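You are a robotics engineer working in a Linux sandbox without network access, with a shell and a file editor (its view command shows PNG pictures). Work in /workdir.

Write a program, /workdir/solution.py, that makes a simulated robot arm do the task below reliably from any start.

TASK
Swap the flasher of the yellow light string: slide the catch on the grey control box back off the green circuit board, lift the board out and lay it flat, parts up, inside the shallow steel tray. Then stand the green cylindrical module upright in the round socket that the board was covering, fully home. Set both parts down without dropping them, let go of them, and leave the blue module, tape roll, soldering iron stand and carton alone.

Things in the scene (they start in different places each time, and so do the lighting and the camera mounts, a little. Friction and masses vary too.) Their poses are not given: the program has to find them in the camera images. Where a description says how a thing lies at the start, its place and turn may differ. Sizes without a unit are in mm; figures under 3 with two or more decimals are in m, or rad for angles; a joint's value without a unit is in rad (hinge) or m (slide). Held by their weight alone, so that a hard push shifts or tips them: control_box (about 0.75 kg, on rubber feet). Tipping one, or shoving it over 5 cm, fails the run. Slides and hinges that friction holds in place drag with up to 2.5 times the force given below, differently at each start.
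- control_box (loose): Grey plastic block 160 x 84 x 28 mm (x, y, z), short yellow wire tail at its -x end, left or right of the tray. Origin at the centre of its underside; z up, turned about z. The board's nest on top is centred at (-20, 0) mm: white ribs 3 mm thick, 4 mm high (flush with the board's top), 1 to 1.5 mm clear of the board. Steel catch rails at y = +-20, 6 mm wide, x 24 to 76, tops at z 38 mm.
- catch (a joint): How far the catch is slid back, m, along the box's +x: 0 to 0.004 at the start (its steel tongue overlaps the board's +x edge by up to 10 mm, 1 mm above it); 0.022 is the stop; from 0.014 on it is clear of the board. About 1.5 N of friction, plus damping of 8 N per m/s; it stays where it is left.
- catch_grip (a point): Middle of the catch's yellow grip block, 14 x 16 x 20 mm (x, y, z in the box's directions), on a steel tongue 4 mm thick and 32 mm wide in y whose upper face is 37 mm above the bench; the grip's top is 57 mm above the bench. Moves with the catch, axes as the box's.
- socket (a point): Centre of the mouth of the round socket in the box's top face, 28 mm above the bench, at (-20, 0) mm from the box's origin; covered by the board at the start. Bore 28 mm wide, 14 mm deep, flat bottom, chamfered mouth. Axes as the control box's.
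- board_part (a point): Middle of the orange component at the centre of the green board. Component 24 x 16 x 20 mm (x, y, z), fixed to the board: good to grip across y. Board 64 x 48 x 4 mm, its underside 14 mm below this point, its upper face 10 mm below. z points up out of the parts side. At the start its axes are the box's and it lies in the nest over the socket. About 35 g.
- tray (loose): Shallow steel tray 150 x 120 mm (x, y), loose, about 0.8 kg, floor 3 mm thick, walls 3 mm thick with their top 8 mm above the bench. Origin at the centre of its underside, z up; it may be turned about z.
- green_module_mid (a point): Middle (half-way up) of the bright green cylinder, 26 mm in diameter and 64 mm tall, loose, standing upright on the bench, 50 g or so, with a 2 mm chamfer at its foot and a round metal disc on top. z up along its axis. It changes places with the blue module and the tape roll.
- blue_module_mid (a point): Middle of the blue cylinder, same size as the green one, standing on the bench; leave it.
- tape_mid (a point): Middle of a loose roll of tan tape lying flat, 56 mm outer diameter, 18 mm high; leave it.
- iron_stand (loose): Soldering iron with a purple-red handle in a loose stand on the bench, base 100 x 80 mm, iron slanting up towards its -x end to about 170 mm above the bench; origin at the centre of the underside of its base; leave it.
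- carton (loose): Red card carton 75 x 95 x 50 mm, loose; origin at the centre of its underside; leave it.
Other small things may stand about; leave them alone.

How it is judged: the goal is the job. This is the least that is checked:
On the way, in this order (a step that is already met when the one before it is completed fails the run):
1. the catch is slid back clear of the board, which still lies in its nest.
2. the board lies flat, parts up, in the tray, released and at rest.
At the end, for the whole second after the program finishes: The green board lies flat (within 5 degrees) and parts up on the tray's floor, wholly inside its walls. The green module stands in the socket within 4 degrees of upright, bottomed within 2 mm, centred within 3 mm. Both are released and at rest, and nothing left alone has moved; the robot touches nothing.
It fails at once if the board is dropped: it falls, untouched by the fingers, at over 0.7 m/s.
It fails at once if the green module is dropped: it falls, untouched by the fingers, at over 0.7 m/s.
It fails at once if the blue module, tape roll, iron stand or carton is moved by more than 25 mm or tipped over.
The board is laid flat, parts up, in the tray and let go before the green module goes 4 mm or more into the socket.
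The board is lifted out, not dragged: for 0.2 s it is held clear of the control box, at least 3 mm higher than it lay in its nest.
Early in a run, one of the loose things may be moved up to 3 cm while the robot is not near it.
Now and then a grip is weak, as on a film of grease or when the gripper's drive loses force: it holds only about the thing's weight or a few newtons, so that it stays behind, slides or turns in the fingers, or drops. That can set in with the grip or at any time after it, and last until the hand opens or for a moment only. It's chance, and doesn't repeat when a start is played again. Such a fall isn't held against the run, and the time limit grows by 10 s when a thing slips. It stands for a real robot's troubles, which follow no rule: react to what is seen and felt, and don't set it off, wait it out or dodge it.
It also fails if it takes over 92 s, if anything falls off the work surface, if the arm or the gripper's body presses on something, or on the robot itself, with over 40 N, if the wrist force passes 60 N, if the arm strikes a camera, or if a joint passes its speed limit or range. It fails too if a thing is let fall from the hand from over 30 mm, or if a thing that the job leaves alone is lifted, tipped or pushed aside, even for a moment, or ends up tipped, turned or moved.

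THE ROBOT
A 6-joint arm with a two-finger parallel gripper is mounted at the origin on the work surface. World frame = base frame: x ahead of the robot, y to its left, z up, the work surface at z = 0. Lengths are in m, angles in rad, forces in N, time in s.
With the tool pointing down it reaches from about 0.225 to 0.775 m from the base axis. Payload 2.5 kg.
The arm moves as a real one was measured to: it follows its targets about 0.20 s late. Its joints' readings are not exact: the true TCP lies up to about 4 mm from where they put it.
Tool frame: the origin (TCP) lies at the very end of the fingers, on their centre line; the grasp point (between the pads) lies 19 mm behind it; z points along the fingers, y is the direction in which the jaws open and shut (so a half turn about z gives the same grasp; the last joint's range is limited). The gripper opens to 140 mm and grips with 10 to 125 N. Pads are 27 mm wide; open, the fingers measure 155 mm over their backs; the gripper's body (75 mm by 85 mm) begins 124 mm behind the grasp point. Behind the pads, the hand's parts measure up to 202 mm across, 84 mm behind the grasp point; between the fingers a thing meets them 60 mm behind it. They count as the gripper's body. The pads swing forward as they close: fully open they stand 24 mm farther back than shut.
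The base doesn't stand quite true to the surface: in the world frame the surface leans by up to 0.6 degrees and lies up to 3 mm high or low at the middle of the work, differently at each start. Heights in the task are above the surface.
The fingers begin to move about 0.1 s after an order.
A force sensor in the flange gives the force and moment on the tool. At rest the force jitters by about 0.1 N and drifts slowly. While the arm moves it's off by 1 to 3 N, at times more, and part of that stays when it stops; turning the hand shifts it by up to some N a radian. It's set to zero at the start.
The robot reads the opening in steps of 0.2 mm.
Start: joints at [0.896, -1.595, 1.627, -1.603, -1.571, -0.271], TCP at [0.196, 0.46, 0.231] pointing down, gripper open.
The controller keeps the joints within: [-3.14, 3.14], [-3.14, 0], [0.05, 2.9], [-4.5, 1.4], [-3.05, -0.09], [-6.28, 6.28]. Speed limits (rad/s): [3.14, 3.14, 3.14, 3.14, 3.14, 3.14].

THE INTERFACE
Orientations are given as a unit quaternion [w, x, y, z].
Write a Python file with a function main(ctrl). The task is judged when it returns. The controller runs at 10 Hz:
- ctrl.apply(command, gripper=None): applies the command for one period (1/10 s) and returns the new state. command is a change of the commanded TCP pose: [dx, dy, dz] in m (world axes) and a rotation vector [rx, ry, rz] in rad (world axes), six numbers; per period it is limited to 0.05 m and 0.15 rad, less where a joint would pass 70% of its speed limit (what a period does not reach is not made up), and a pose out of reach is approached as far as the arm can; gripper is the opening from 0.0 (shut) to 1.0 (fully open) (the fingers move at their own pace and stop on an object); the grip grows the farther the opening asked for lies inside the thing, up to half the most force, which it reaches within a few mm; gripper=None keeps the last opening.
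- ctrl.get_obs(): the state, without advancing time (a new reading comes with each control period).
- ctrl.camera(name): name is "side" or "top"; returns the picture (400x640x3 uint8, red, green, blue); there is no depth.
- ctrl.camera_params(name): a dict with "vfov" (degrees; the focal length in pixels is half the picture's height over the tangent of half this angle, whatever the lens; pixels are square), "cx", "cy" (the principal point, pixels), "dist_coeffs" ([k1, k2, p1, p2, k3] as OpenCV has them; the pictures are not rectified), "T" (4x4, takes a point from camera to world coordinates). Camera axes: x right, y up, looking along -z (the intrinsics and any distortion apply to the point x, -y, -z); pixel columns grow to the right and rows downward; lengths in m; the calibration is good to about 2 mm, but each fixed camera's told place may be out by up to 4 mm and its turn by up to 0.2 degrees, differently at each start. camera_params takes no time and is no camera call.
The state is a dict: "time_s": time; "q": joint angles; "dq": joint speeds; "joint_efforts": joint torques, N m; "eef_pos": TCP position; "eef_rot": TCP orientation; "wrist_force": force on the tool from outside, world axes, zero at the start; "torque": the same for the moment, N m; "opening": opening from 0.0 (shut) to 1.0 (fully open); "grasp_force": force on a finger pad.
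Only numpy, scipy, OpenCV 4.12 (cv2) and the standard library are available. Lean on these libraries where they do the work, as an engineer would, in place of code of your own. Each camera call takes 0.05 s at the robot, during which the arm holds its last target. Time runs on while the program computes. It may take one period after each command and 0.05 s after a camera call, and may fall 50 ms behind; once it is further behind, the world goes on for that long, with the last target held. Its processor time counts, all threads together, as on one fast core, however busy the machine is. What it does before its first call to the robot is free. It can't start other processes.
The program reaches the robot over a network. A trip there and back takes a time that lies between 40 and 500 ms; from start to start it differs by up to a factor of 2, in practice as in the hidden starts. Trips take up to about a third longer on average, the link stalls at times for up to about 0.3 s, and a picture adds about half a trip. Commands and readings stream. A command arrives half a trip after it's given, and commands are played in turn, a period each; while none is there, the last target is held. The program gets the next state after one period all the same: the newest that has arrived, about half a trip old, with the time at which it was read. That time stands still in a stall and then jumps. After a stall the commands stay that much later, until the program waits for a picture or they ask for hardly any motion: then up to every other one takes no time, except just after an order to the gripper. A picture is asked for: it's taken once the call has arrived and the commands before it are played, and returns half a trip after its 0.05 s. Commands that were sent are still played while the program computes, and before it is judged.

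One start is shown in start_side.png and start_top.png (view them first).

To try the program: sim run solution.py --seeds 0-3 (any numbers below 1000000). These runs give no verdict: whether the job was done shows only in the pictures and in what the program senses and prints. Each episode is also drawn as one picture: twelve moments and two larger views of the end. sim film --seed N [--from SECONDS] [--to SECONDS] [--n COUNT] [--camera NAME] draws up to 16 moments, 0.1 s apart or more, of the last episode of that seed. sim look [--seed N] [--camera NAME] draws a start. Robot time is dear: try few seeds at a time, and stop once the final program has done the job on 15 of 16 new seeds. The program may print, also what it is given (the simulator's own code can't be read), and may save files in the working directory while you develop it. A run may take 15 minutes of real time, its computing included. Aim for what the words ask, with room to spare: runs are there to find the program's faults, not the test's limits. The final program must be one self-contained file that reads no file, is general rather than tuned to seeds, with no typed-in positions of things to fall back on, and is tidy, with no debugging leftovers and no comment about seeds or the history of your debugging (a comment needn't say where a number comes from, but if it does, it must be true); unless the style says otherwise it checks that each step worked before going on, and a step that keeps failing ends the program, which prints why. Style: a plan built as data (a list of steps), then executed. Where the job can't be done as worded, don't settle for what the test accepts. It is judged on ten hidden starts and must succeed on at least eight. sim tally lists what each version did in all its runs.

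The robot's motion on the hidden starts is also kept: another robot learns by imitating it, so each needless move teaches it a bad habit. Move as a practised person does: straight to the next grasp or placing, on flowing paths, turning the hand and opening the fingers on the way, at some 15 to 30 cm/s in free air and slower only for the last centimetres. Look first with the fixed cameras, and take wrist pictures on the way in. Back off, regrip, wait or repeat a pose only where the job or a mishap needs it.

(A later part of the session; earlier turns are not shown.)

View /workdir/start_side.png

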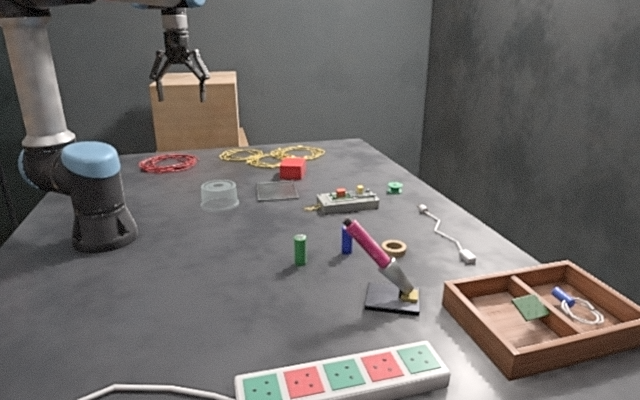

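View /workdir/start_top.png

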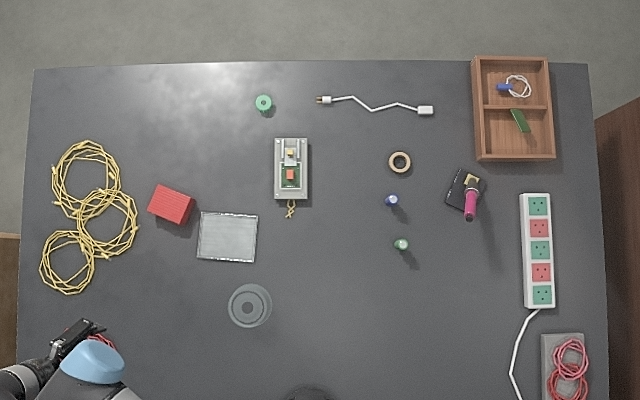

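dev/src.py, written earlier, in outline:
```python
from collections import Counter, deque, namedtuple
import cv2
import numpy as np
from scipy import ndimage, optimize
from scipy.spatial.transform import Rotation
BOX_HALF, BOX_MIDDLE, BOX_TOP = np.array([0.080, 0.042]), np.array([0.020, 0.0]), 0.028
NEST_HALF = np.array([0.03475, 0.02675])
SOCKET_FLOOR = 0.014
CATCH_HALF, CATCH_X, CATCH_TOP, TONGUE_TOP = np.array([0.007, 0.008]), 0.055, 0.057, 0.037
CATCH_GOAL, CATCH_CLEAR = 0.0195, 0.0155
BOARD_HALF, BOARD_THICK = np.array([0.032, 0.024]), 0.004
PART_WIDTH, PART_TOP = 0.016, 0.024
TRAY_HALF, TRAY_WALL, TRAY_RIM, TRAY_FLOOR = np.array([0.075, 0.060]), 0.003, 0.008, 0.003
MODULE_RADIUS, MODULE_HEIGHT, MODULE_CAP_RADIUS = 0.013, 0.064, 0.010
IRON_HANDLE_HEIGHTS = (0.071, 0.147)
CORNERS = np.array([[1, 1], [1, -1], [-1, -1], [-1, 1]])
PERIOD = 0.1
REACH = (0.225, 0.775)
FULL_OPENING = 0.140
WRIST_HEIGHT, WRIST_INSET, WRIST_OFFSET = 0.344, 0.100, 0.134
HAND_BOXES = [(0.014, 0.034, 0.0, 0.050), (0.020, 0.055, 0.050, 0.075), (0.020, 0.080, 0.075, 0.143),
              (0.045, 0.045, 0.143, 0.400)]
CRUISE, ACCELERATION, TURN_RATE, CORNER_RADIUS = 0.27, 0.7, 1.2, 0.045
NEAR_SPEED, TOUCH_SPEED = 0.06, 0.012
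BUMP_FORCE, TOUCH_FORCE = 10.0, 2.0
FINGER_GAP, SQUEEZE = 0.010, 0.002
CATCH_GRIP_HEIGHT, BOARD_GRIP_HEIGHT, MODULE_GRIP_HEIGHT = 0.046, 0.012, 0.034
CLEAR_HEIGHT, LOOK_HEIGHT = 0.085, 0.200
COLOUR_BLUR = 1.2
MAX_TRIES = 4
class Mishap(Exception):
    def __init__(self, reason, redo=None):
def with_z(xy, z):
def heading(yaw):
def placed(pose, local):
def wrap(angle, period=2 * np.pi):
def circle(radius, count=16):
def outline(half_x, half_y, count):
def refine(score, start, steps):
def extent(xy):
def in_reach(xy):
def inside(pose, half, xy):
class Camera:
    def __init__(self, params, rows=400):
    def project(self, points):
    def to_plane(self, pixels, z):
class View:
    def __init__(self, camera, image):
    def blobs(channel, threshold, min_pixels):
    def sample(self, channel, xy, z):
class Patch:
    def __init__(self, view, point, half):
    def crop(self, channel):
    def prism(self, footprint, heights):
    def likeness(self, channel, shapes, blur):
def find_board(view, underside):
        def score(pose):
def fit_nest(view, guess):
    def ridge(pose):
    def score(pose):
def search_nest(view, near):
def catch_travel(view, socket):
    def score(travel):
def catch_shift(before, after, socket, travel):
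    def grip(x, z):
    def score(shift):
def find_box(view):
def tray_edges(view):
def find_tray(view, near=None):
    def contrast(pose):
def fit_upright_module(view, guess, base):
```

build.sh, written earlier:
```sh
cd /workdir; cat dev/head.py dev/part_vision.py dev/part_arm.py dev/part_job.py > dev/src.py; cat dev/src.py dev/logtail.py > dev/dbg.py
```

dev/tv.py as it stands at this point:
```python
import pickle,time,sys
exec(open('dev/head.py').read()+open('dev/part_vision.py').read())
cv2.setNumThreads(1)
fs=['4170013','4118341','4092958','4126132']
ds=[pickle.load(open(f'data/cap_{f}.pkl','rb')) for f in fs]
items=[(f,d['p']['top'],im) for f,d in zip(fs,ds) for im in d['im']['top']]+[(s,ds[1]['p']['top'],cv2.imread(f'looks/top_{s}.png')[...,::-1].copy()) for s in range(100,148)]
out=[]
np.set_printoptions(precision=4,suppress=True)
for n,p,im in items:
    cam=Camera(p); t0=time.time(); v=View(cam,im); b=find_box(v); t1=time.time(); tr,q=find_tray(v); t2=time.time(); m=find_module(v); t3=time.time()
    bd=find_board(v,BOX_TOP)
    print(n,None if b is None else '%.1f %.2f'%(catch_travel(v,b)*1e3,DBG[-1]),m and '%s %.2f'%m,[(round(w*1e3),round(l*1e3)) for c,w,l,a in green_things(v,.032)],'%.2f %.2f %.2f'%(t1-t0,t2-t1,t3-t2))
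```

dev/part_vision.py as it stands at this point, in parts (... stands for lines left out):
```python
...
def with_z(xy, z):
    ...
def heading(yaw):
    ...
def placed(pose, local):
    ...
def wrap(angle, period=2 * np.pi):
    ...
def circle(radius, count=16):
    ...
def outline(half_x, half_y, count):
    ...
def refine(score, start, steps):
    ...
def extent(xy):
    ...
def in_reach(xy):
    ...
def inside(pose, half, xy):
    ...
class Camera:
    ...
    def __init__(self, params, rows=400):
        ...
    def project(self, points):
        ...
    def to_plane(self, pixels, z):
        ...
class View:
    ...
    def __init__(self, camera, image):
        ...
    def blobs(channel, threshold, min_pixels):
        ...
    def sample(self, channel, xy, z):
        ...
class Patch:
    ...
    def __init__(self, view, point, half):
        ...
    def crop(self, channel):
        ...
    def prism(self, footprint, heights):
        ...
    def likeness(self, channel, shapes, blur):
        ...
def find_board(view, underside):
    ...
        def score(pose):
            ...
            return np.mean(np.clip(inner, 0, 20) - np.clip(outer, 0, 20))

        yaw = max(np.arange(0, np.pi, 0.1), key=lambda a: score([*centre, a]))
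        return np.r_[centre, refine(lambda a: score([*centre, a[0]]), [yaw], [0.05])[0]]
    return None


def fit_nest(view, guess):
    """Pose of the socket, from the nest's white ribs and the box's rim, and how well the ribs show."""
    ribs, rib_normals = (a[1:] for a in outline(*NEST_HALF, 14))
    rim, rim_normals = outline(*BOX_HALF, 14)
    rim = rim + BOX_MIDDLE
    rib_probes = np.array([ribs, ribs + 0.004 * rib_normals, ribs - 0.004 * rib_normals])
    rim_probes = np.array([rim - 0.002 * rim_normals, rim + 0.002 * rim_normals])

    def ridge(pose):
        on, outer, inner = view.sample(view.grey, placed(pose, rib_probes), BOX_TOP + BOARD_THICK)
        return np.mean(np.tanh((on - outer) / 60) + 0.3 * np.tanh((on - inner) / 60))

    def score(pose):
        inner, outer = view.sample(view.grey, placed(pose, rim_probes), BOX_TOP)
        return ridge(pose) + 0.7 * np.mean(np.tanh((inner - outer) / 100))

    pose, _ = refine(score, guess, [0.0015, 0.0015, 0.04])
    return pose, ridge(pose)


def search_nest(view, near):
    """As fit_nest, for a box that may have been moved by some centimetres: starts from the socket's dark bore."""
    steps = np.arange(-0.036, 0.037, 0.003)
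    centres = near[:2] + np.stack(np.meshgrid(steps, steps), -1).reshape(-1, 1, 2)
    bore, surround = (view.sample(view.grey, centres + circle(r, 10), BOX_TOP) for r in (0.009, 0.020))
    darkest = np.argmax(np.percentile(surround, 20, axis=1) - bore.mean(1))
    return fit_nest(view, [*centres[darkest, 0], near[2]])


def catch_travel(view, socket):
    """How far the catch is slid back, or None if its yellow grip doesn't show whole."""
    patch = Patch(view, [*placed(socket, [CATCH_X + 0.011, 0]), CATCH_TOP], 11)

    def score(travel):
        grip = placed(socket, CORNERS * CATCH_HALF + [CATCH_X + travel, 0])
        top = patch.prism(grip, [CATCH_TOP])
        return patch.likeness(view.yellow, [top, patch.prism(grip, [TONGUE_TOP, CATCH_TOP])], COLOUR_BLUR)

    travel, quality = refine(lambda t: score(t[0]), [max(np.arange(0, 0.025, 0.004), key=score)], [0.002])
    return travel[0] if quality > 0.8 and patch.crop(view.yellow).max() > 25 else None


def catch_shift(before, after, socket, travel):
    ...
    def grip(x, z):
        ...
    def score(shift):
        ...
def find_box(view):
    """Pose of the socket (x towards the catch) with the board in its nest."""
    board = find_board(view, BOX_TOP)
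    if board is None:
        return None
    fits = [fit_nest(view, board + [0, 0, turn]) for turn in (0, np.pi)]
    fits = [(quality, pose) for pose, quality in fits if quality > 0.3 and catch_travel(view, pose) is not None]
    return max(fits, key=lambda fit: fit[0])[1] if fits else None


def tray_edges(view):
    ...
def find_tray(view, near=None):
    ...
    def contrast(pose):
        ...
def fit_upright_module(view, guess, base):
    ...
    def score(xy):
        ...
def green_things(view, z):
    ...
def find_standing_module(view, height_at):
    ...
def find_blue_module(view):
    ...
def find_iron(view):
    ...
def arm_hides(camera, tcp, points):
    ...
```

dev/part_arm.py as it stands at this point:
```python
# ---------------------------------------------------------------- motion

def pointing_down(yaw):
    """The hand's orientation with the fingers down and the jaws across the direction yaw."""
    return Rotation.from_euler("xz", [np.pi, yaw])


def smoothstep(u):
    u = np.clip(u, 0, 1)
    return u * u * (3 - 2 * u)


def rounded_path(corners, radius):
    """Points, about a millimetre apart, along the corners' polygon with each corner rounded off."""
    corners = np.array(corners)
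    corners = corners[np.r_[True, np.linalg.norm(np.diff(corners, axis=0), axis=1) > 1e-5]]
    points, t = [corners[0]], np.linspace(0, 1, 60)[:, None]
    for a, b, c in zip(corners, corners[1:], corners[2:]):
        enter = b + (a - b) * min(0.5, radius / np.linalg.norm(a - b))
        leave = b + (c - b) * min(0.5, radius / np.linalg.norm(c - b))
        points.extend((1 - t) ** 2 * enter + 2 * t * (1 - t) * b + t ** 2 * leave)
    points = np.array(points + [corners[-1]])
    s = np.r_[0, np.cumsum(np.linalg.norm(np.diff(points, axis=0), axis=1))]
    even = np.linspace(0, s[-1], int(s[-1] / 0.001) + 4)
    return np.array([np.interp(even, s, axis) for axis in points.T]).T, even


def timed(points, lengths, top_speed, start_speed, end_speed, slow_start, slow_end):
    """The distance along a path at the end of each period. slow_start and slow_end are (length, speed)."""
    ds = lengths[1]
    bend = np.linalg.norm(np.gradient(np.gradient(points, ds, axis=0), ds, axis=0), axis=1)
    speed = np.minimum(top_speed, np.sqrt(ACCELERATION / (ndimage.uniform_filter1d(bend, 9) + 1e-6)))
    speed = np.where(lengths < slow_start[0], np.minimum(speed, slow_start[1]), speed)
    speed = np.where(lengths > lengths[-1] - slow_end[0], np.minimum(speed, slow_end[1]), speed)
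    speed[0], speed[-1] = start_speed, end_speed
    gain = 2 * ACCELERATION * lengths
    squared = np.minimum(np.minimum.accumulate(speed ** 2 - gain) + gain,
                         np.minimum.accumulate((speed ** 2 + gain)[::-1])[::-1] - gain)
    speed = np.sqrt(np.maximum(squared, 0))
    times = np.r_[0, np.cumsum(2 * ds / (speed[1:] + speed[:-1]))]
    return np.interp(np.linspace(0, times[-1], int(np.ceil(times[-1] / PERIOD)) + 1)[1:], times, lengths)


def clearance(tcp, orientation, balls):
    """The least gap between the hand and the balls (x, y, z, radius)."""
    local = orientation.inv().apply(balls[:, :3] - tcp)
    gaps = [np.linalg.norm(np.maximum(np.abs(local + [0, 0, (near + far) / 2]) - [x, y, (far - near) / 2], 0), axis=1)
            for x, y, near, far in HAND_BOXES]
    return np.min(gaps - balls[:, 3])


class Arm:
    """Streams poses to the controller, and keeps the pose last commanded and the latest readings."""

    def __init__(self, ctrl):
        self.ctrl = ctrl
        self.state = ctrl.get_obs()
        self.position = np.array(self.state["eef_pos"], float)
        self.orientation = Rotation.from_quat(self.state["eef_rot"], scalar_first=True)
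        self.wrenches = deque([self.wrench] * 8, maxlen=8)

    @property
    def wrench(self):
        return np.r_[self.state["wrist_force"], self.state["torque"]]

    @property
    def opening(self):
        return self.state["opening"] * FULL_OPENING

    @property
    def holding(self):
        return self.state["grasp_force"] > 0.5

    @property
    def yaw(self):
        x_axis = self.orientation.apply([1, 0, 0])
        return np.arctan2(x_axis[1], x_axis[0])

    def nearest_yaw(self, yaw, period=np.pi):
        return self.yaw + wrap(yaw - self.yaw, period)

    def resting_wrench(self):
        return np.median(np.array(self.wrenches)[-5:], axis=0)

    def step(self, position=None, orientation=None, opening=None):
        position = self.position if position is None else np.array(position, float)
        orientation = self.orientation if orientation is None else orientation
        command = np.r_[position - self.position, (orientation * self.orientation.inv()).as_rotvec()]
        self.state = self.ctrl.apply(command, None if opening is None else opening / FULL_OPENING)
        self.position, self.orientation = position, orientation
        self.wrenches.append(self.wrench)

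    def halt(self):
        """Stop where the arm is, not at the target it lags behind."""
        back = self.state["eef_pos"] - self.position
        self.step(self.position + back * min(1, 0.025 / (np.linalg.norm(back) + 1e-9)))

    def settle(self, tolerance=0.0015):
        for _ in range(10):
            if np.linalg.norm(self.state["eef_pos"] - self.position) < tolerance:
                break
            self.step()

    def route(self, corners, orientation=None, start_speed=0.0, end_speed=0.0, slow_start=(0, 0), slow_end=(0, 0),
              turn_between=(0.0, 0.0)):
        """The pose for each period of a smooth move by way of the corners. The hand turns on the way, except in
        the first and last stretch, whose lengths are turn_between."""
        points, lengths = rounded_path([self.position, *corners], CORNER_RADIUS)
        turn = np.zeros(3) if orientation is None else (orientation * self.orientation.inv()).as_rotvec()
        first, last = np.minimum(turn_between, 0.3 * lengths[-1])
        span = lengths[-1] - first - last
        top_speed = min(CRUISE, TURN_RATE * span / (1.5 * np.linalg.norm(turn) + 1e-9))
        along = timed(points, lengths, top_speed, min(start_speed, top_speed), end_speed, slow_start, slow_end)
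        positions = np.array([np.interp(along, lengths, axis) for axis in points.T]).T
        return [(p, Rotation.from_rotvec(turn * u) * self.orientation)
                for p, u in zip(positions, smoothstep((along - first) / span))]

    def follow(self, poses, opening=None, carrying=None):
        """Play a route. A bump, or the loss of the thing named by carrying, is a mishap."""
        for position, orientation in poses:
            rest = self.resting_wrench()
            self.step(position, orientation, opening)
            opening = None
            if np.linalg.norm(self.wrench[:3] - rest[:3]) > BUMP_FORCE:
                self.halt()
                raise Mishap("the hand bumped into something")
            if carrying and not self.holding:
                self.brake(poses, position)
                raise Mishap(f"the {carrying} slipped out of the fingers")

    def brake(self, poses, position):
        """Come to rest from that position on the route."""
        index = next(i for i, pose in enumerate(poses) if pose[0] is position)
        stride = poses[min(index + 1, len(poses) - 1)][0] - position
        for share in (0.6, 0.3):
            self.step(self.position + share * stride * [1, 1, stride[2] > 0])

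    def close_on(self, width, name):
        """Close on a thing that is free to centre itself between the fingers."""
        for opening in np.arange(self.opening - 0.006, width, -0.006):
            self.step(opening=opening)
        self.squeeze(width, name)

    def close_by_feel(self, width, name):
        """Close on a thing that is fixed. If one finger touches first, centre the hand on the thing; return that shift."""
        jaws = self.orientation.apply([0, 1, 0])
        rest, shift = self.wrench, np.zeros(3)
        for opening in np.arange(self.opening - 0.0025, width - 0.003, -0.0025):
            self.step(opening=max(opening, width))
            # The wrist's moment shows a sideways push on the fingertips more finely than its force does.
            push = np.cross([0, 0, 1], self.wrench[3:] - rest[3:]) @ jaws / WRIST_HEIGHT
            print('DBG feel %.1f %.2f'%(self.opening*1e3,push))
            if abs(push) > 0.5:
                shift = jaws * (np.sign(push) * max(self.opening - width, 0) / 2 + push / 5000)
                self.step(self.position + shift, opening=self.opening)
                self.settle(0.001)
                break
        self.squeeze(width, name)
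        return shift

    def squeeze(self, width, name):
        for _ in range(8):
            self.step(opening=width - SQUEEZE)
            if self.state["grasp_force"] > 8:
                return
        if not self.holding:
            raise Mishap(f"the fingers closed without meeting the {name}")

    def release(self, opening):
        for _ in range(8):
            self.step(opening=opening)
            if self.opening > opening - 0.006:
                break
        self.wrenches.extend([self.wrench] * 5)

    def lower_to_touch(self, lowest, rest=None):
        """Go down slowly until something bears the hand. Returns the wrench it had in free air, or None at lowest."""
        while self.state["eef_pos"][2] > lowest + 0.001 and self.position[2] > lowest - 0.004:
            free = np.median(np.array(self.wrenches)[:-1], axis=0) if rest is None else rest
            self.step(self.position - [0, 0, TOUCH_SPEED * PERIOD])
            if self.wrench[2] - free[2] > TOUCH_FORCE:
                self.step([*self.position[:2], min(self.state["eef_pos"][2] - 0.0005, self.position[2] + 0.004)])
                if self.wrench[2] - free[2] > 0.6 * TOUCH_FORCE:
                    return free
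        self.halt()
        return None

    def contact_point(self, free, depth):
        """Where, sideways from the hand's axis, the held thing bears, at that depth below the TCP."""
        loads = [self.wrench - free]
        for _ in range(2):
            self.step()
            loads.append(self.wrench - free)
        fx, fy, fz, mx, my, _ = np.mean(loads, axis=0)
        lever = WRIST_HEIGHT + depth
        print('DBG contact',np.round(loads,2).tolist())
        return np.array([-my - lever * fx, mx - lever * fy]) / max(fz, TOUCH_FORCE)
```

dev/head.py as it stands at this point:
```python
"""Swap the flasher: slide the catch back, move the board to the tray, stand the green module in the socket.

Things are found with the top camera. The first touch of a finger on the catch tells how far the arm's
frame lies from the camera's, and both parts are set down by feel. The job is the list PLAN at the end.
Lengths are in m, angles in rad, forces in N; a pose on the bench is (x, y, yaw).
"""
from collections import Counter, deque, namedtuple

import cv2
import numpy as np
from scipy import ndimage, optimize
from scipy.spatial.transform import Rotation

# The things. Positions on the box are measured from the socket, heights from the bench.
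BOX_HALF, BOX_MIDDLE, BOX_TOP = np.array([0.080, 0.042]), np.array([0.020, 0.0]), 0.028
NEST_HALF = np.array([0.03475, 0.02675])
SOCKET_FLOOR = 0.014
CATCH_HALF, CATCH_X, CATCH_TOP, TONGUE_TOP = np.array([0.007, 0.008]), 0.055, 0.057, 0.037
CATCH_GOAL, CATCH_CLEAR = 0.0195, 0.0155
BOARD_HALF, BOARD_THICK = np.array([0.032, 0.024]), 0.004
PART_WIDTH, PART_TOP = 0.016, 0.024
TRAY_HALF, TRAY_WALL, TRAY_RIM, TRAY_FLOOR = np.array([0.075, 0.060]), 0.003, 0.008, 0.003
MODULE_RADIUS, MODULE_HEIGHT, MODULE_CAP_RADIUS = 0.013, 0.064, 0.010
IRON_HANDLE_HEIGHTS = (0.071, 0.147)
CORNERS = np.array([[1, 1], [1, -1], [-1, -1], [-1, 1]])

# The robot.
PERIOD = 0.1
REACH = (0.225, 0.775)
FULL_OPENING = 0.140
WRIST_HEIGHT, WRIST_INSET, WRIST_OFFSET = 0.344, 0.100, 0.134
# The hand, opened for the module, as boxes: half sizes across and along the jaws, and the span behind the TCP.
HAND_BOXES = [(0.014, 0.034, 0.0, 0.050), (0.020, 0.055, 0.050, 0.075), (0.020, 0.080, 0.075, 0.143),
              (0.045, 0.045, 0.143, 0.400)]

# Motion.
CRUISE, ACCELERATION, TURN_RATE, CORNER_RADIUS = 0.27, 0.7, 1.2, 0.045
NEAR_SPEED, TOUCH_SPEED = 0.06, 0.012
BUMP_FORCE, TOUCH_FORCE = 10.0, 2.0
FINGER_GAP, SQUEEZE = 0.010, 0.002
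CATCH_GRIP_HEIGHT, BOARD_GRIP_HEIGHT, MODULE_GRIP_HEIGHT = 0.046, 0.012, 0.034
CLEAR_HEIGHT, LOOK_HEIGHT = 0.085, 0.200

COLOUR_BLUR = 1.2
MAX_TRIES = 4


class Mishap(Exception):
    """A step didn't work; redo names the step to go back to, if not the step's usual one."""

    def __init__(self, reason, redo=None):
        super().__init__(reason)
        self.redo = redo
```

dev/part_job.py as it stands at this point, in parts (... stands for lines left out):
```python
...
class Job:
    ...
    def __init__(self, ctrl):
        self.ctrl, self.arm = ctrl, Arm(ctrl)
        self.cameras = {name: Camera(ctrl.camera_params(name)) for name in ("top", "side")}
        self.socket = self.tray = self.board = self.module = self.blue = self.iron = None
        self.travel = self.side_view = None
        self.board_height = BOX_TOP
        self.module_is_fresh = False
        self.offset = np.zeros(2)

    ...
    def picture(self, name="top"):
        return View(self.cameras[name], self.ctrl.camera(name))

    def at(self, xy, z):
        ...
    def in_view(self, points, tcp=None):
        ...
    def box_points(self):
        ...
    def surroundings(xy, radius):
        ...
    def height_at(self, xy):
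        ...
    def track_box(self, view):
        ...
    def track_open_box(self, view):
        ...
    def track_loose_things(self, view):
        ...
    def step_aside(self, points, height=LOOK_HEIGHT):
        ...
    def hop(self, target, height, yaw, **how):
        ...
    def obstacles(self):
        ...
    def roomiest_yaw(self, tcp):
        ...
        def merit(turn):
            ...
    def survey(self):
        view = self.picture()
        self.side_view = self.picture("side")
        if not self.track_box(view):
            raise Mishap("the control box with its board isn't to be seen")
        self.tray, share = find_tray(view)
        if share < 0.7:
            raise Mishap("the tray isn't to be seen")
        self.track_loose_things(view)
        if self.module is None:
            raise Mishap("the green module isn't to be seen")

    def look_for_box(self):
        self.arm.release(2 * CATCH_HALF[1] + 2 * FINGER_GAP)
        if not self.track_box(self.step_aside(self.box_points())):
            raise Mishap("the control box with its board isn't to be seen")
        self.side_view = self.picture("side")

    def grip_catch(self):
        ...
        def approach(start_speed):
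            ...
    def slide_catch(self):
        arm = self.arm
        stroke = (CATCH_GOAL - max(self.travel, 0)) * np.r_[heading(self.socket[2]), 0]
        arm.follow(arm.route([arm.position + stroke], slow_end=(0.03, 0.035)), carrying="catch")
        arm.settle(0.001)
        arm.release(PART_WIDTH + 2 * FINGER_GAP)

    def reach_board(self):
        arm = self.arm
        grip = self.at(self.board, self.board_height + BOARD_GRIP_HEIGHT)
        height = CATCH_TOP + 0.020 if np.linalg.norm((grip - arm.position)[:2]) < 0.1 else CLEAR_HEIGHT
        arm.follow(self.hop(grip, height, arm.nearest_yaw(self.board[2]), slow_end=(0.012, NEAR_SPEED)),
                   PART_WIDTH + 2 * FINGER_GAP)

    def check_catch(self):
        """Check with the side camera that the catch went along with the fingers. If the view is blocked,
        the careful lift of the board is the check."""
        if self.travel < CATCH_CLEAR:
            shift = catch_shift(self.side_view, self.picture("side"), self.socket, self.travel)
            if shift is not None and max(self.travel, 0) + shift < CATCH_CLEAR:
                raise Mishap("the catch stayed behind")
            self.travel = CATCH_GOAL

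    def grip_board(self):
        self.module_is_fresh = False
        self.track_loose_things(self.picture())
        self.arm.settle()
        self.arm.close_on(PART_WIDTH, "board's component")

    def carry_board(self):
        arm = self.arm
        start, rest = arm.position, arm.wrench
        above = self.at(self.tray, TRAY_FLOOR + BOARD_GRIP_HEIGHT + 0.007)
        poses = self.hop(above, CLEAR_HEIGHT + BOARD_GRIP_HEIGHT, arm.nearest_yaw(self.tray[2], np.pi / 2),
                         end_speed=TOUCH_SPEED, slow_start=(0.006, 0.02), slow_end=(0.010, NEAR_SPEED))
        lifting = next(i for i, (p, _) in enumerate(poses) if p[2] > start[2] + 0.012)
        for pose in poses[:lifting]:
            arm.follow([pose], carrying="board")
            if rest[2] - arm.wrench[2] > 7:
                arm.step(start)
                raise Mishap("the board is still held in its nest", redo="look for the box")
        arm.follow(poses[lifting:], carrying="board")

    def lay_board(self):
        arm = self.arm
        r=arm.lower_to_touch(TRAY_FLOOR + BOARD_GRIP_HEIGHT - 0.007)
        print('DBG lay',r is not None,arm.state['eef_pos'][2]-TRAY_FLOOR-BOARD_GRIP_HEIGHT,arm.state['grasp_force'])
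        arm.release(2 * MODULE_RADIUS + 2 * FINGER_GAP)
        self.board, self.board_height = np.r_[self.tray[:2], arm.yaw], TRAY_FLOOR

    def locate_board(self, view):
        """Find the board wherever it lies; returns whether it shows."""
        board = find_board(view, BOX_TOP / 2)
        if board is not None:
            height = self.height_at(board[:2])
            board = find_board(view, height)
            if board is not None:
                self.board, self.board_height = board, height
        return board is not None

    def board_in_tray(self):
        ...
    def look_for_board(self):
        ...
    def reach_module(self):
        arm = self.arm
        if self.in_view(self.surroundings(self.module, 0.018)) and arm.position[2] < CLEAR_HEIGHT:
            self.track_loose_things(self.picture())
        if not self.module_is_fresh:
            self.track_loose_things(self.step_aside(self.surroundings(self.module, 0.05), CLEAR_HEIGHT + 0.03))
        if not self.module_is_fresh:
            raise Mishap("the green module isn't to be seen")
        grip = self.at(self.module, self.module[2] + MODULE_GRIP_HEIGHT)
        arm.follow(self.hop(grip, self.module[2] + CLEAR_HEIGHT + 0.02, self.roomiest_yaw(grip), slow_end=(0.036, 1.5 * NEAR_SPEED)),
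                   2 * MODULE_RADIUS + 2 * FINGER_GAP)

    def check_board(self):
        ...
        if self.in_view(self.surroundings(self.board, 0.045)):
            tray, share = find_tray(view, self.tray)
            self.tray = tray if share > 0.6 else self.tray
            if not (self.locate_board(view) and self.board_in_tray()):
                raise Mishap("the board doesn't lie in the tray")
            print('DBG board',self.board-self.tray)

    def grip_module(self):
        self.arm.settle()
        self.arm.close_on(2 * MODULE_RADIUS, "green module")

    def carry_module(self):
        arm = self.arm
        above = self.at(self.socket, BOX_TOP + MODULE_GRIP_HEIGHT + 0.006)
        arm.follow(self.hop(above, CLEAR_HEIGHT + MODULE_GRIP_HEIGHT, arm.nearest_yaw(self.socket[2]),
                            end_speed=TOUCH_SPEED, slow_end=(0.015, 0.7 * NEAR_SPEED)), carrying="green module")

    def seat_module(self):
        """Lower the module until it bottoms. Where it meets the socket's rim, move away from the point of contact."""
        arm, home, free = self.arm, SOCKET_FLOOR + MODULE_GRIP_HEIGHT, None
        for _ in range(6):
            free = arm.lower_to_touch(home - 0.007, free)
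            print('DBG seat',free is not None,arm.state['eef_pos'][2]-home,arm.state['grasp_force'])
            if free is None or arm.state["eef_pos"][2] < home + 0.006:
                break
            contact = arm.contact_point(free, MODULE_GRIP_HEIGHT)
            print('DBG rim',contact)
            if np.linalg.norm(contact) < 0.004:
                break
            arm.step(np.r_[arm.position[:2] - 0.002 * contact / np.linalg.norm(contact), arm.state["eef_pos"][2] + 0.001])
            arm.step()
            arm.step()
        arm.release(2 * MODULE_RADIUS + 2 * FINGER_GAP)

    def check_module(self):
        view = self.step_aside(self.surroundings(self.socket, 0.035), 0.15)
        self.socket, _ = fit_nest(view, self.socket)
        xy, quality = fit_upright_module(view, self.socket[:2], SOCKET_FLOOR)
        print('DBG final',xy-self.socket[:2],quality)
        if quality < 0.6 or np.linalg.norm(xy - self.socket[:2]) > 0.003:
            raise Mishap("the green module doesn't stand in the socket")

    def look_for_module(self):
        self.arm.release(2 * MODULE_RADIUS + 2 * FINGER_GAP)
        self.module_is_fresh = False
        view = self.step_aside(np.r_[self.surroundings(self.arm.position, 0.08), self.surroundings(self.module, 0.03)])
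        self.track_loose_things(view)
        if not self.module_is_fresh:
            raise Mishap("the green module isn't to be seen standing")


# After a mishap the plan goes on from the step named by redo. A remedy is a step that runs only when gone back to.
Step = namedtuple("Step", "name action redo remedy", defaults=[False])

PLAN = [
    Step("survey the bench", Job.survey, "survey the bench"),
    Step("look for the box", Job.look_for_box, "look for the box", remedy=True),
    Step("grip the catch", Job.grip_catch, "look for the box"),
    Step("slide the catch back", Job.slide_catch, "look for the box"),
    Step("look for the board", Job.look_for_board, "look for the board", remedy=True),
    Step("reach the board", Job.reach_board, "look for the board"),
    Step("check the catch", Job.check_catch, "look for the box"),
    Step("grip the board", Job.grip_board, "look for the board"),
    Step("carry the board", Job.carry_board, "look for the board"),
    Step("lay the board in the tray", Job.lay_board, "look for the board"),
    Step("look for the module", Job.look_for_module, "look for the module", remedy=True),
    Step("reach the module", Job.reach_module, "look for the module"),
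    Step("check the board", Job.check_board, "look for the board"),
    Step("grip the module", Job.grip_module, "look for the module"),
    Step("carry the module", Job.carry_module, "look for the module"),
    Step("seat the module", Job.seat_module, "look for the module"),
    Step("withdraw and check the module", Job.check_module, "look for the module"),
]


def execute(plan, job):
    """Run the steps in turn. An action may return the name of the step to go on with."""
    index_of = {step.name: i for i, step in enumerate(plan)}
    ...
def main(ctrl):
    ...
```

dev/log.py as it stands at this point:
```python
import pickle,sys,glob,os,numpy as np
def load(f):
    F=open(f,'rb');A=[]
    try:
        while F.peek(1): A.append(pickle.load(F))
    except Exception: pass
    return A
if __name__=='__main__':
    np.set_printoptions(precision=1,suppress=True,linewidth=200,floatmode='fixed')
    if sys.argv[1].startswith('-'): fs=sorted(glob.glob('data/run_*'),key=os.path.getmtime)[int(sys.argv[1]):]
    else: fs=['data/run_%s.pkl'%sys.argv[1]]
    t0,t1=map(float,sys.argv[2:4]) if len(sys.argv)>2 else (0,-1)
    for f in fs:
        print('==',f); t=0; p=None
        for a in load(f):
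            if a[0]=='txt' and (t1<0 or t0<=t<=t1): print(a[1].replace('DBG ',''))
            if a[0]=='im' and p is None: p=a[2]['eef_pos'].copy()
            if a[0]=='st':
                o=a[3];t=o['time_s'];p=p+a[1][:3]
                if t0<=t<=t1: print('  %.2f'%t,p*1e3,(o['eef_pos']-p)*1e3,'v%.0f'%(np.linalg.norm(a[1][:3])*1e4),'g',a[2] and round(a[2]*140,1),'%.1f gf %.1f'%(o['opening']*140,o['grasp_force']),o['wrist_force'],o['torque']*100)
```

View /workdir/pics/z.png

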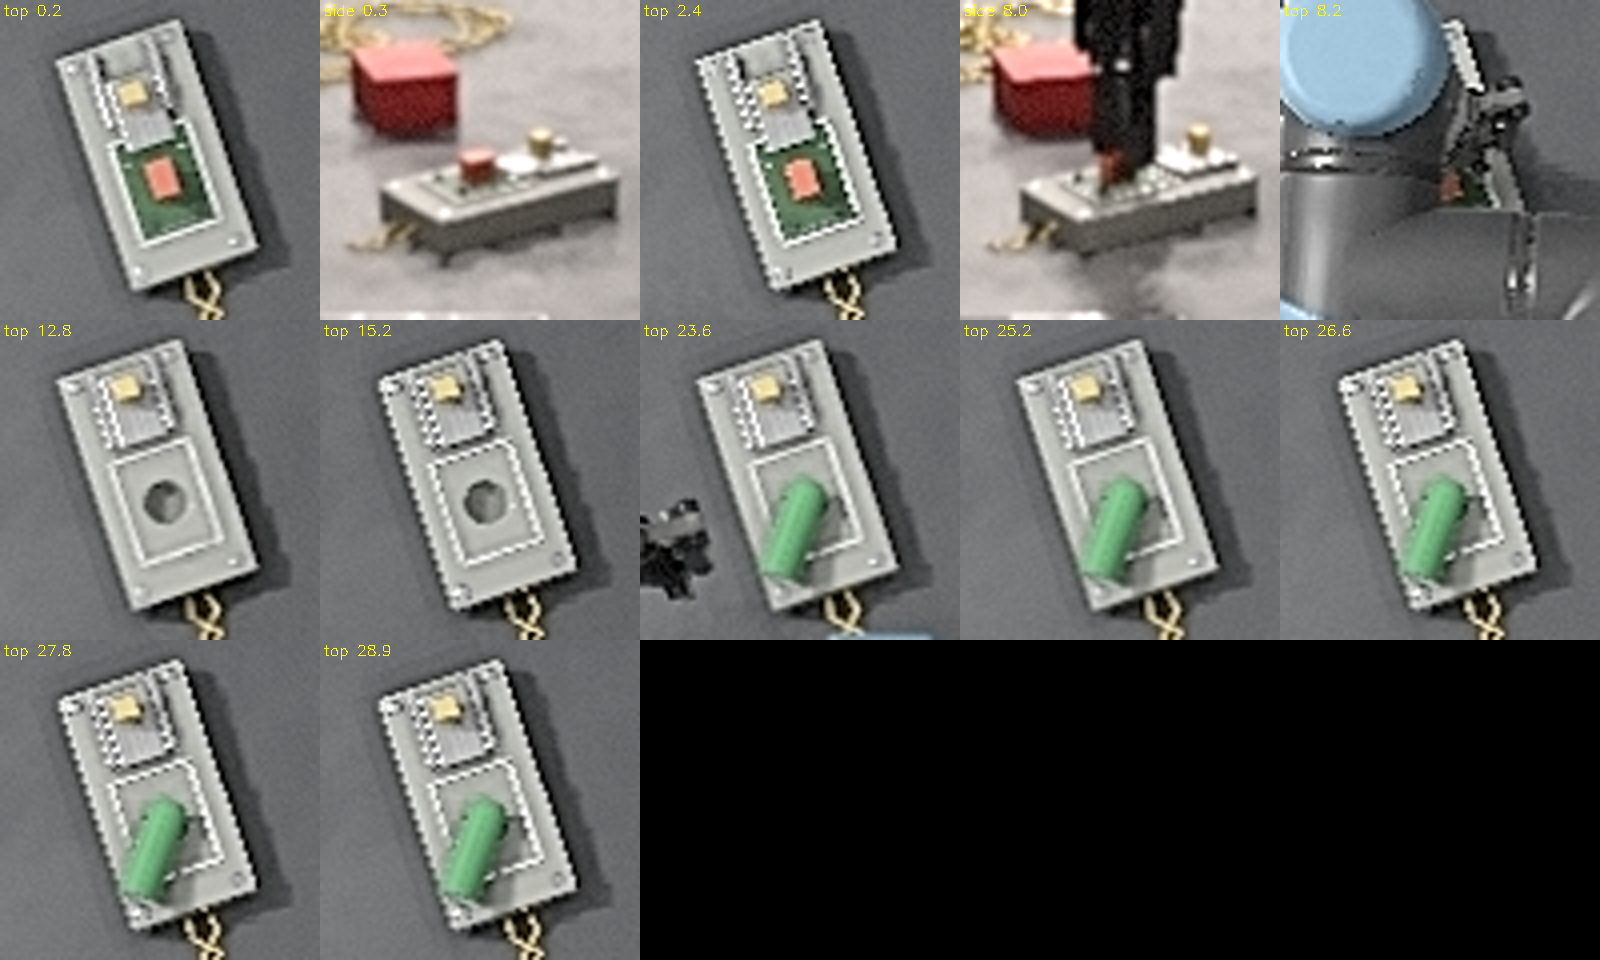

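```bash
cd /workdir; python3 - <<'E'
import re
def rep(s,a,b):
    assert a in s,a
    return s.replace(a,b)
def cut(s,a,b,new):
    i=s.index(a); j=s.index(b,i); return s[:i]+new+s[j:]
s=open('dev/part_vision.py').read()
s=rep(s,"ribs, rib_normals = (a[1:] for a in outline(*NEST_HALF, 14))","ribs, rib_normals = outline(*NEST_HALF, 14)")
s=rep(s,'''def fit_nest(view, guess):
    """Pose of the socket, from the nest's white ribs and the box's rim, and how well the ribs show."""
''','''def fit_nest(view, guess, covered=False):
    """Pose of the socket, from the nest's white ribs and the box's rim, and how well the ribs show.
    If covered, the rib under the catch is left out."""
''')
s=rep(s,"ribs - 0.004 * rib_normals])\n","ribs - 0.004 * rib_normals])[:, int(covered):]\n")
s=rep(s,"np.tanh((on - outer) / 60) + 0.3 * np.tanh((on - inner) / 60))","np.tanh((on - outer) / 60) + 0.3 * np.tanh((on - inner) / 60))")
s=rep(s,"fit_nest(view, board + [0, 0, turn])","fit_nest(view, board + [0, 0, turn], covered=True)")
s=cut(s,"def search_nest","def catch_travel",'''def find_open_box(view, near):
    """As fit_nest, for a box that may have been moved by some centimetres: also tries from the socket's dark bore."""
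    steps = np.arange(-0.036, 0.037, 0.002)
    centres = near[:2] + np.stack(np.meshgrid(steps, steps), -1).reshape(-1, 1, 2)
    bore, surround = (view.sample(view.grey, centres + circle(r, 12), BOX_TOP) for r in (0.0115, 0.0185))
    darkest = centres[np.argmax(np.tanh((surround - bore) / 30).mean(1)), 0]
    print('DBG bore',darkest-near[:2])
    return max((fit_nest(view, [*xy, near[2]]) for xy in (near[:2], darkest)), key=lambda fit: fit[1])


''')
open('dev/part_vision.py','w').write(s)

s=open('dev/part_arm.py').read()
s=rep(s,"        self.wrenches = deque","        self.fresh = True\n        self.wrenches = deque")
s=rep(s,'''        self.state = self.ctrl.apply(command, None if opening is None else opening / FULL_OPENING)
''','''        before = self.state["time_s"]
        self.state = self.ctrl.apply(command, None if opening is None else opening / FULL_OPENING)
        self.fresh = self.state["time_s"] - before > 0.7 * PERIOD
''')
s=cut(s,"    def halt","    def settle",'''    def await_reading(self):
        """Hold still while the link stalls, so as not to feel one's way on old readings."""
        for _ in range(6):
            if self.fresh:
                break
            self.step()

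    def sideways_push(self, rest):
        """The level force on the fingertips, from the wrist's moment, which shows it more finely than its force."""
        return np.cross([0, 0, 1], self.wrench[3:] - rest[3:]) / WRIST_HEIGHT

    def halt(self):
        """Stop where the arm is, not at the target it lags behind."""
        back = self.state["eef_pos"] - self.position
        self.step(self.position + back * min(1, 0.025 / (np.linalg.norm(back) + 1e-9)))

''')
s=cut(s,"    def follow","    def close_on",'''    def follow(self, poses, opening=None, carrying=None):
        """Play a route. A bump, or the loss of the thing named by carrying, is a mishap."""
        for position, orientation in poses:
            rest, stride = self.resting_wrench(), position - self.position
            self.step(position, orientation, opening)
            opening = None
            if np.linalg.norm(self.wrench[:3] - rest[:3]) > BUMP_FORCE:
                self.halt()
                raise Mishap("the hand bumped into something")
            if carrying and not self.holding:
                for share in (0.6, 0.3):
                    self.step(self.position + share * stride * [1, 1, stride[2] > 0])
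                raise Mishap(f"the {carrying} slipped out of the fingers")

''')
s=cut(s,"    def close_by_feel","    def squeeze",'''    def close_by_feel(self, width, name):
        """Close on a thing that is fixed. If one finger touches first, centre the hand on the thing; return that shift."""
        jaws = self.orientation.apply([0, 1, 0])
        rest, shift = self.wrench, np.zeros(3)
        for opening in np.arange(self.opening - 0.0025, width - 0.003, -0.0025):
            self.step(opening=max(opening, width))
            self.await_reading()
            push = self.sideways_push(rest) @ jaws
            print('DBG feel %.1f %.2f'%(self.opening*1e3,push))
            if abs(push) > 0.5:
                shift = jaws * (np.sign(push) * max(self.opening - width, 0) / 2 + push / SIDEWAYS_STIFFNESS)
                self.step(self.position + shift, opening=self.opening)
                self.settle(0.0015)
                break
        self.squeeze(width, name)
        return shift

''')
s=s[:s.index("    def lower_to_touch")]+'''    def lower_to_touch(self, expected):
        """Go down slowly until something bears the hand, and ease off. Returns whether anything did."""
        self.await_reading()
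        while self.position[2] > expected - HEIGHT_DOUBT - 0.003:
            rest = np.median(self.wrenches, axis=0)
            speed = TOUCH_SPEED * (1 if self.position[2] < expected + 0.006 else 1.5)
            self.step(self.position - [0, 0, speed * PERIOD])
            self.await_reading()
            if self.wrench[2] - rest[2] > TOUCH_FORCE:
                self.step([*self.position[:2], min(self.state["eef_pos"][2] - 0.0003, self.position[2] + 0.004)])
                if self.wrench[2] - rest[2] > 0.6 * TOUCH_FORCE:
                    return True
        self.halt()
        return False


'''
open('dev/part_arm.py','w').write(s)

s=open('dev/head.py').read()
s=rep(s,"0.06, 0.012","0.06, 0.008")
s=rep(s,"0.010, 0.002\n","0.010, 0.0017\nHEIGHT_DOUBT = 0.006\n")
s=rep(s,"# The hand, opened","SIDEWAYS_STIFFNESS = 5000.0\n# The hand, opened")
s=rep(s,"\nCOLOUR_BLUR","# Where to try again, in the box's frame, when the module lands on the socket's rim.\nSOCKET_SEARCH = [(0.005, 0), (-0.005, 0), (0, 0.005), (0, -0.005), (0.010, 0), (-0.010, 0)]\n\nCOLOUR_BLUR")
open('dev/head.py','w').write(s)

s=open('dev/part_job.py').read()
s=rep(s,'''        return View(self.cameras[name], self.ctrl.camera(name))''','''        image = self.ctrl.camera(name)
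        self.arm.state = self.ctrl.get_obs()
        return View(self.cameras[name], image)''')
s=rep(s,"search_nest","find_open_box")
s=rep(s,'''        self.side_view = self.picture("side")

    def grip_catch''','''        if self.travel > CATCH_CLEAR:
            return "reach the board"
        self.side_view = self.picture("side")
        return None

    def grip_catch''')
s=cut(s,"    def reach_board","    def check_catch",'''    def reach_board(self):
        arm = self.arm
        grip, yaw = self.at(self.board, self.board_height + BOARD_GRIP_HEIGHT), arm.nearest_yaw(self.board[2])
        if arm.position[2] < CATCH_TOP:
            # From the catch, the open fingers pass on either side of its grip and of the board's component.
            poses = arm.route([0.35 * arm.position + 0.65 * grip + [0, 0, 0.012], grip])
        else:
            poses = self.hop(grip, CLEAR_HEIGHT, yaw, slow_end=(0.025, 0.5 * NEAR_SPEED))
        arm.follow(poses, PART_WIDTH + 2 * FINGER_GAP)

''')
s=cut(s,"    def grip_board","    def locate_board",'''    def grip_board(self):
        self.module_is_fresh = False
        self.track_loose_things(self.picture())
        self.arm.settle()
        self.unloaded = self.arm.wrench
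        self.arm.close_on(PART_WIDTH, "board's component")

    def carry_board(self):
        arm, start = self.arm, self.arm.position
        above = self.at(self.tray, TRAY_FLOOR + BOARD_GRIP_HEIGHT + HEIGHT_DOUBT)
        poses = self.hop(above, CLEAR_HEIGHT + BOARD_GRIP_HEIGHT, arm.nearest_yaw(self.tray[2], np.pi / 2),
                         end_speed=TOUCH_SPEED, slow_start=(0.006, 0.02), slow_end=(0.010, 0.5 * NEAR_SPEED))
        while poses[0][0][2] < start[2] + 0.020:
            arm.follow([poses.pop(0)], carrying="board")
            if self.unloaded[2] - arm.wrench[2] > 3.5:
                arm.step(start)
                arm.settle()
                raise Mishap("the board is still held in its nest", redo="look for the box")
        arm.follow(poses, carrying="board")

    def lay_board(self):
        arm, opening = self.arm, 2 * MODULE_RADIUS + 2 * FINGER_GAP
        r=arm.lower_to_touch(TRAY_FLOOR + BOARD_GRIP_HEIGHT)
        print('DBG lay',r,arm.state['eef_pos'][2]-TRAY_FLOOR-BOARD_GRIP_HEIGHT,arm.state['grasp_force'])
        if not arm.holding:
            raise Mishap("the board slipped out of the fingers")
        self.board, self.board_height = np.r_[self.tray[:2], arm.yaw], TRAY_FLOOR
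        arm.step(opening=opening)
        self.track_loose_things(self.picture())
        arm.release(opening)

''')
s=rep(s,"self.travel = self.side_view = None","self.travel = self.side_view = self.unloaded = None")
s=rep(s,'''        if self.in_view(self.surroundings(self.module, 0.018)) and arm.position[2] < CLEAR_HEIGHT:
            self.track_loose_things(self.picture())
''','')
s=cut(s,"    def carry_module","    def check_module",'''    def carry_module(self):
        arm = self.arm
        above = self.at(self.socket, BOX_TOP + MODULE_GRIP_HEIGHT + HEIGHT_DOUBT)
        arm.follow(self.hop(above, CLEAR_HEIGHT + MODULE_GRIP_HEIGHT, arm.nearest_yaw(self.socket[2]),
                            end_speed=TOUCH_SPEED, slow_end=(0.010, 0.5 * NEAR_SPEED)), carrying="green module")

    def seat_module(self):
        """Lower the module until it bottoms. Give way to the chamfer; if it lands on the rim, try close by."""
        arm, home = self.arm, SOCKET_FLOOR + MODULE_GRIP_HEIGHT
        spots = [self.at(placed(self.socket, step), 0)[:2] for step in SOCKET_SEARCH]
        arm.step(arm.position - [0, 0, TOUCH_SPEED * PERIOD])
        rest = arm.resting_wrench()
        for _ in range(len(spots) + 4):
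            touched = arm.lower_to_touch(home)
            print('DBG seat',touched,arm.state['eef_pos'][2]-home,arm.state['grasp_force'])
            if not arm.holding:
                raise Mishap("the green module slipped out of the fingers")
            if not touched or arm.state["eef_pos"][2] < home + HEIGHT_DOUBT:
                return
            arm.step(arm.position + [0, 0, 0.0015])
            arm.wait(3)
            push = arm.sideways_push(rest)
            print('DBG push',push,arm.wrench-rest)
            if np.linalg.norm(push) > 1.0:
                arm.step(arm.position + push / SIDEWAYS_STIFFNESS + 0.001 * push / np.linalg.norm(push))
            elif not spots:
                break
            elif not arm.sidestep(spots.pop(0)):
                # Hemmed in, so it is in the bore: it had slid down in the fingers, and has bottomed early.
                arm.lower_to_touch(arm.position[2] - 0.002)
                return
        raise Mishap("the green module won't go into the socket", redo="put the module back")

    def put_module_back(self):
        """Stand the module where it first stood, to take it afresh."""
        arm = self.arm
        above = self.at(self.module_start, MODULE_GRIP_HEIGHT + 0.020)
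        arm.follow(self.hop(above, CLEAR_HEIGHT + MODULE_GRIP_HEIGHT, self.roomiest_yaw(above - [0, 0, 0.020]),
                            end_speed=TOUCH_SPEED, slow_end=(0.010, 0.5 * NEAR_SPEED)), carrying="green module")
        arm.lower_to_touch(MODULE_GRIP_HEIGHT)
        return "look for the module"

    def release_module(self):
        self.arm.release(2 * MODULE_RADIUS + 2 * FINGER_GAP)

''')
s=rep(s,'''    def grip_module(self):
''','''    def grip_module(self):
        if self.module_start is None:
            self.module_start = self.module
''')
s=rep(s,"self.module = self.blue","self.module = self.module_start = self.blue")
s=rep(s,'''    Step("withdraw and''','''    Step("put the module back", Job.put_module_back, "look for the module", remedy=True),
    Step("let go of the module", Job.release_module, "let go of the module"),
    Step("withdraw and''')
open('dev/part_job.py','w').write(s)

s=open('dev/part_arm.py').read()
s=rep(s,"    def await_reading",'''    def wait(self, periods):
        for _ in range(periods):
            self.step()

    def await_reading''')
s=s.rstrip()+'''

    def sidestep(self, xy):
        """Move level to xy, a short way off. If something resists, go back and return False."""
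        start, rest = self.position, self.wrench
        count = int(np.linalg.norm(xy - start[:2]) / 0.0015) + 1
        for share in np.minimum(np.arange(1, count + 3) / count, 1):
            self.step(start + share * np.r_[xy - start[:2], 0])
            if np.linalg.norm(self.sideways_push(rest)) > 2.5:
                self.step(start)
                self.wait(3)
                return False
        return True


'''
open('dev/part_arm.py','w').write(s)
E
sh dev/build.sh; cat > dev/t5.py <<'E'
import sys,glob; sys.path.insert(0,'dev')
from src import *
import src; src.print=lambda *a:None
from log import load
np.set_printoptions(precision=1,suppress=True,linewidth=200)
rng=np.random.default_rng(0)
for f in sorted(glob.glob('data/run_*')):
    A=load(f); cam=Camera(A[0][1]['top']); I=[a for a in A if a[0]=='im' and a[1]=='top']
    v0=View(cam,I[0][3]); box=find_box(v0); tray=find_tray(v0)[0]; m0=find_standing_module(v0,lambda p:0); b0=find_blue_module(v0); i0=find_iron(v0); print(f)
    for _,n,o,im in I[1:]:
        v=View(cam,im); r=[]
        if not arm_hides(cam,o['eef_pos'],with_z(placed(box,CORNERS*NEST_HALF),.028)) and o['time_s']>10:
            for k in range(3):
                s,q=find_open_box(v,box+[*rng.uniform(-.022,.022,2),rng.uniform(-.1,.1)]*np.array(k>0)); r+=[(s-box)*1e3,round(float(q),2)]
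        t,q=find_tray(v,tray); m=find_standing_module(v,lambda p:0); b=find_blue_module(v); i=find_iron(v)
        print(' %.1f'%o['time_s'],'tray',(t-tray)[:2]*1e3 if q>.6 else None,'mod',m if m is None else (m-m0)[:2]*1e3,'blue',b if b is None else (b-b0)[0,:2]*1e3,'iron',i if i is None else (i-i0)[5,:2]*1e3,*r)
E
python3 dev/t5.py
```

```text
data/run_4092958.pkl
 2.4 tray [0.2 0. ] mod [ 9.4 27.1] blue [-0.3 -0.3] iron [-0.3  0.1]
 8.2 tray [0.1 0.6] mod [ 9.5 27.2] blue [-0.6 -0.5] iron [0. 0.]
 12.8 tray None mod [ 9.7 27.2] blue None iron [0.9 0.2] [ 0.4 -0.4 -3.6] 0.96 [ 0.4 -0.4 -5.2] 0.96 [ 0.4 -0.4 -4.7] 0.96
 15.2 tray [-0.2  0. ] mod None blue [-0.2  0. ] iron None [ 0.3 -0.4 -4.3] 0.99 [ 0.3 -0.4 -4.2] 0.99 [ 0.3 -0.4 -4.5] 0.99
 23.6 tray [0.2 0.5] mod None blue [0. 0.] iron [0. 0.] [ 0.3 -0.4 -2.7] 0.84 [-13.    7.6 -32.3] 0.23 [ 0.3 -0.5 -4.1] 0.84
 25.2 tray [ 0.  -0.1] mod None blue [ 0.1 -0.1] iron [0. 0.] [ 0.2 -0.5 -3.1] 0.85 [15.5 -8.6 -7.4] 0.35 [11.   3.5 -2.7] 0.44
 26.6 tray [-0.1  0.2] mod None blue [-0.3 -0.3] iron [-0.1  0. ] [ 0.3 -0.5 -4.3] 0.84 [-3.8 10.5 15.3] 0.6 [  4.5 -12.    1.7] 0.66
 27.8 tray [-0.1  0.3] mod None blue [-0.3 -0.4] iron [-0.3  0.1] [ 0.3 -0.5 -4.2] 0.84 [-39.   -1.2 -11.4] 0.21 [-37.8  -1.2  -2.4] 0.2
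 28.9 tray [-0.1  0.1] mod None blue [-0.3 -0.3] iron [-0.2  0.1] [ 0.3 -0.5 -5.1] 0.84 [15.3 -8.6 -7.3] 0.35 [ -5.8 -16.5   6.9] 0.28
data/run_4118341.pkl
 1.9 tray [-0.  -0.1] mod [ 0.1 -0.2] blue [-0.1 -0.4] iron [-0.  -0.1]
 7.4 tray [ -8.4 -18.2] mod [ 0.1 -0.1] blue [-0.1  0.2] iron [ 0.4 -0. ]
 11.8 tray None mod [ 0.1 -0.2] blue [-0.1  0.3] iron [ 0.2 -1.4] [-0.6  0.6 -2.4] 0.9 [-0.6  0.6 -2. ] 0.9 [-0.6  0.6 -2. ] 0.9
 14.3 tray [ -8.5 -18.7] mod None blue [-0.3  1.2] iron None [-0.5  0.6 -2.9] 0.9 [-0.6  0.6 -2.8] 0.9 [-0.6  0.6 -2.8] 0.9
 23.2 tray [ -8.6 -18.7] mod None blue [-0.2 -0.1] iron [-0.  -0.1] [-0.9  0.3 -2.1] 0.87 [-5.4 11.2 -3.6] 0.62 [  4.6 -12.3  -2.5] 0.61
data/run_4126132.pkl
 1.9 tray [0. 0.] mod [-0.   0.1] blue [ 0. -0.] iron [-0.1  0.3]
 7.5 tray [-19.4   0.7] mod [-0.   0.1] blue [-0.1  0. ] iron [-0.1  0.2]
 14.3 tray [-19.3   0.7] mod None blue [-0.  -0.1] iron [ 0.1 -0.3] [ 0.2  0.  -0.6] 0.99 [ 0.2  0.1 -0.6] 0.99 [ 0.2 -0.   0.3] 0.99
 22.3 tray [-19.4   0.6] mod [ 69.1 485.8] blue [-0.2 -0.1] iron [-0.1  0.1]
data/run_4170013.pkl
 2.5 tray [1.1 0.3] mod [ 0.1 -0.2] blue [-0.2  0.7] iron [ 0.5 -0. ]
 8.2 tray [ 9.6 12.7] mod [ 0.1 -0.2] blue [-0.6  0.8] iron [ 0.3 -0.2]
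 12.8 tray None mod [ 0.1 -0.1] blue [-0.1  0.4] iron [-0.1 -0.1] [ 0.1  0.3 -3. ] 0.96 [ 0.1  0.2 -3.5] 0.96 [ 0.   0.2 -4.1] 0.96
 16.5 tray [ 9.5 12.9] mod None blue None iron None [ 0.   0.2 -4.3] 0.97 [ 0.1  0.2 -4.3] 0.97 [ 0.1  0.2 -4.7] 0.97
 24.1 tray [ 9.3 14. ] mod None blue [-0.6  0.9] iron [ 0.1 -0.3]
```

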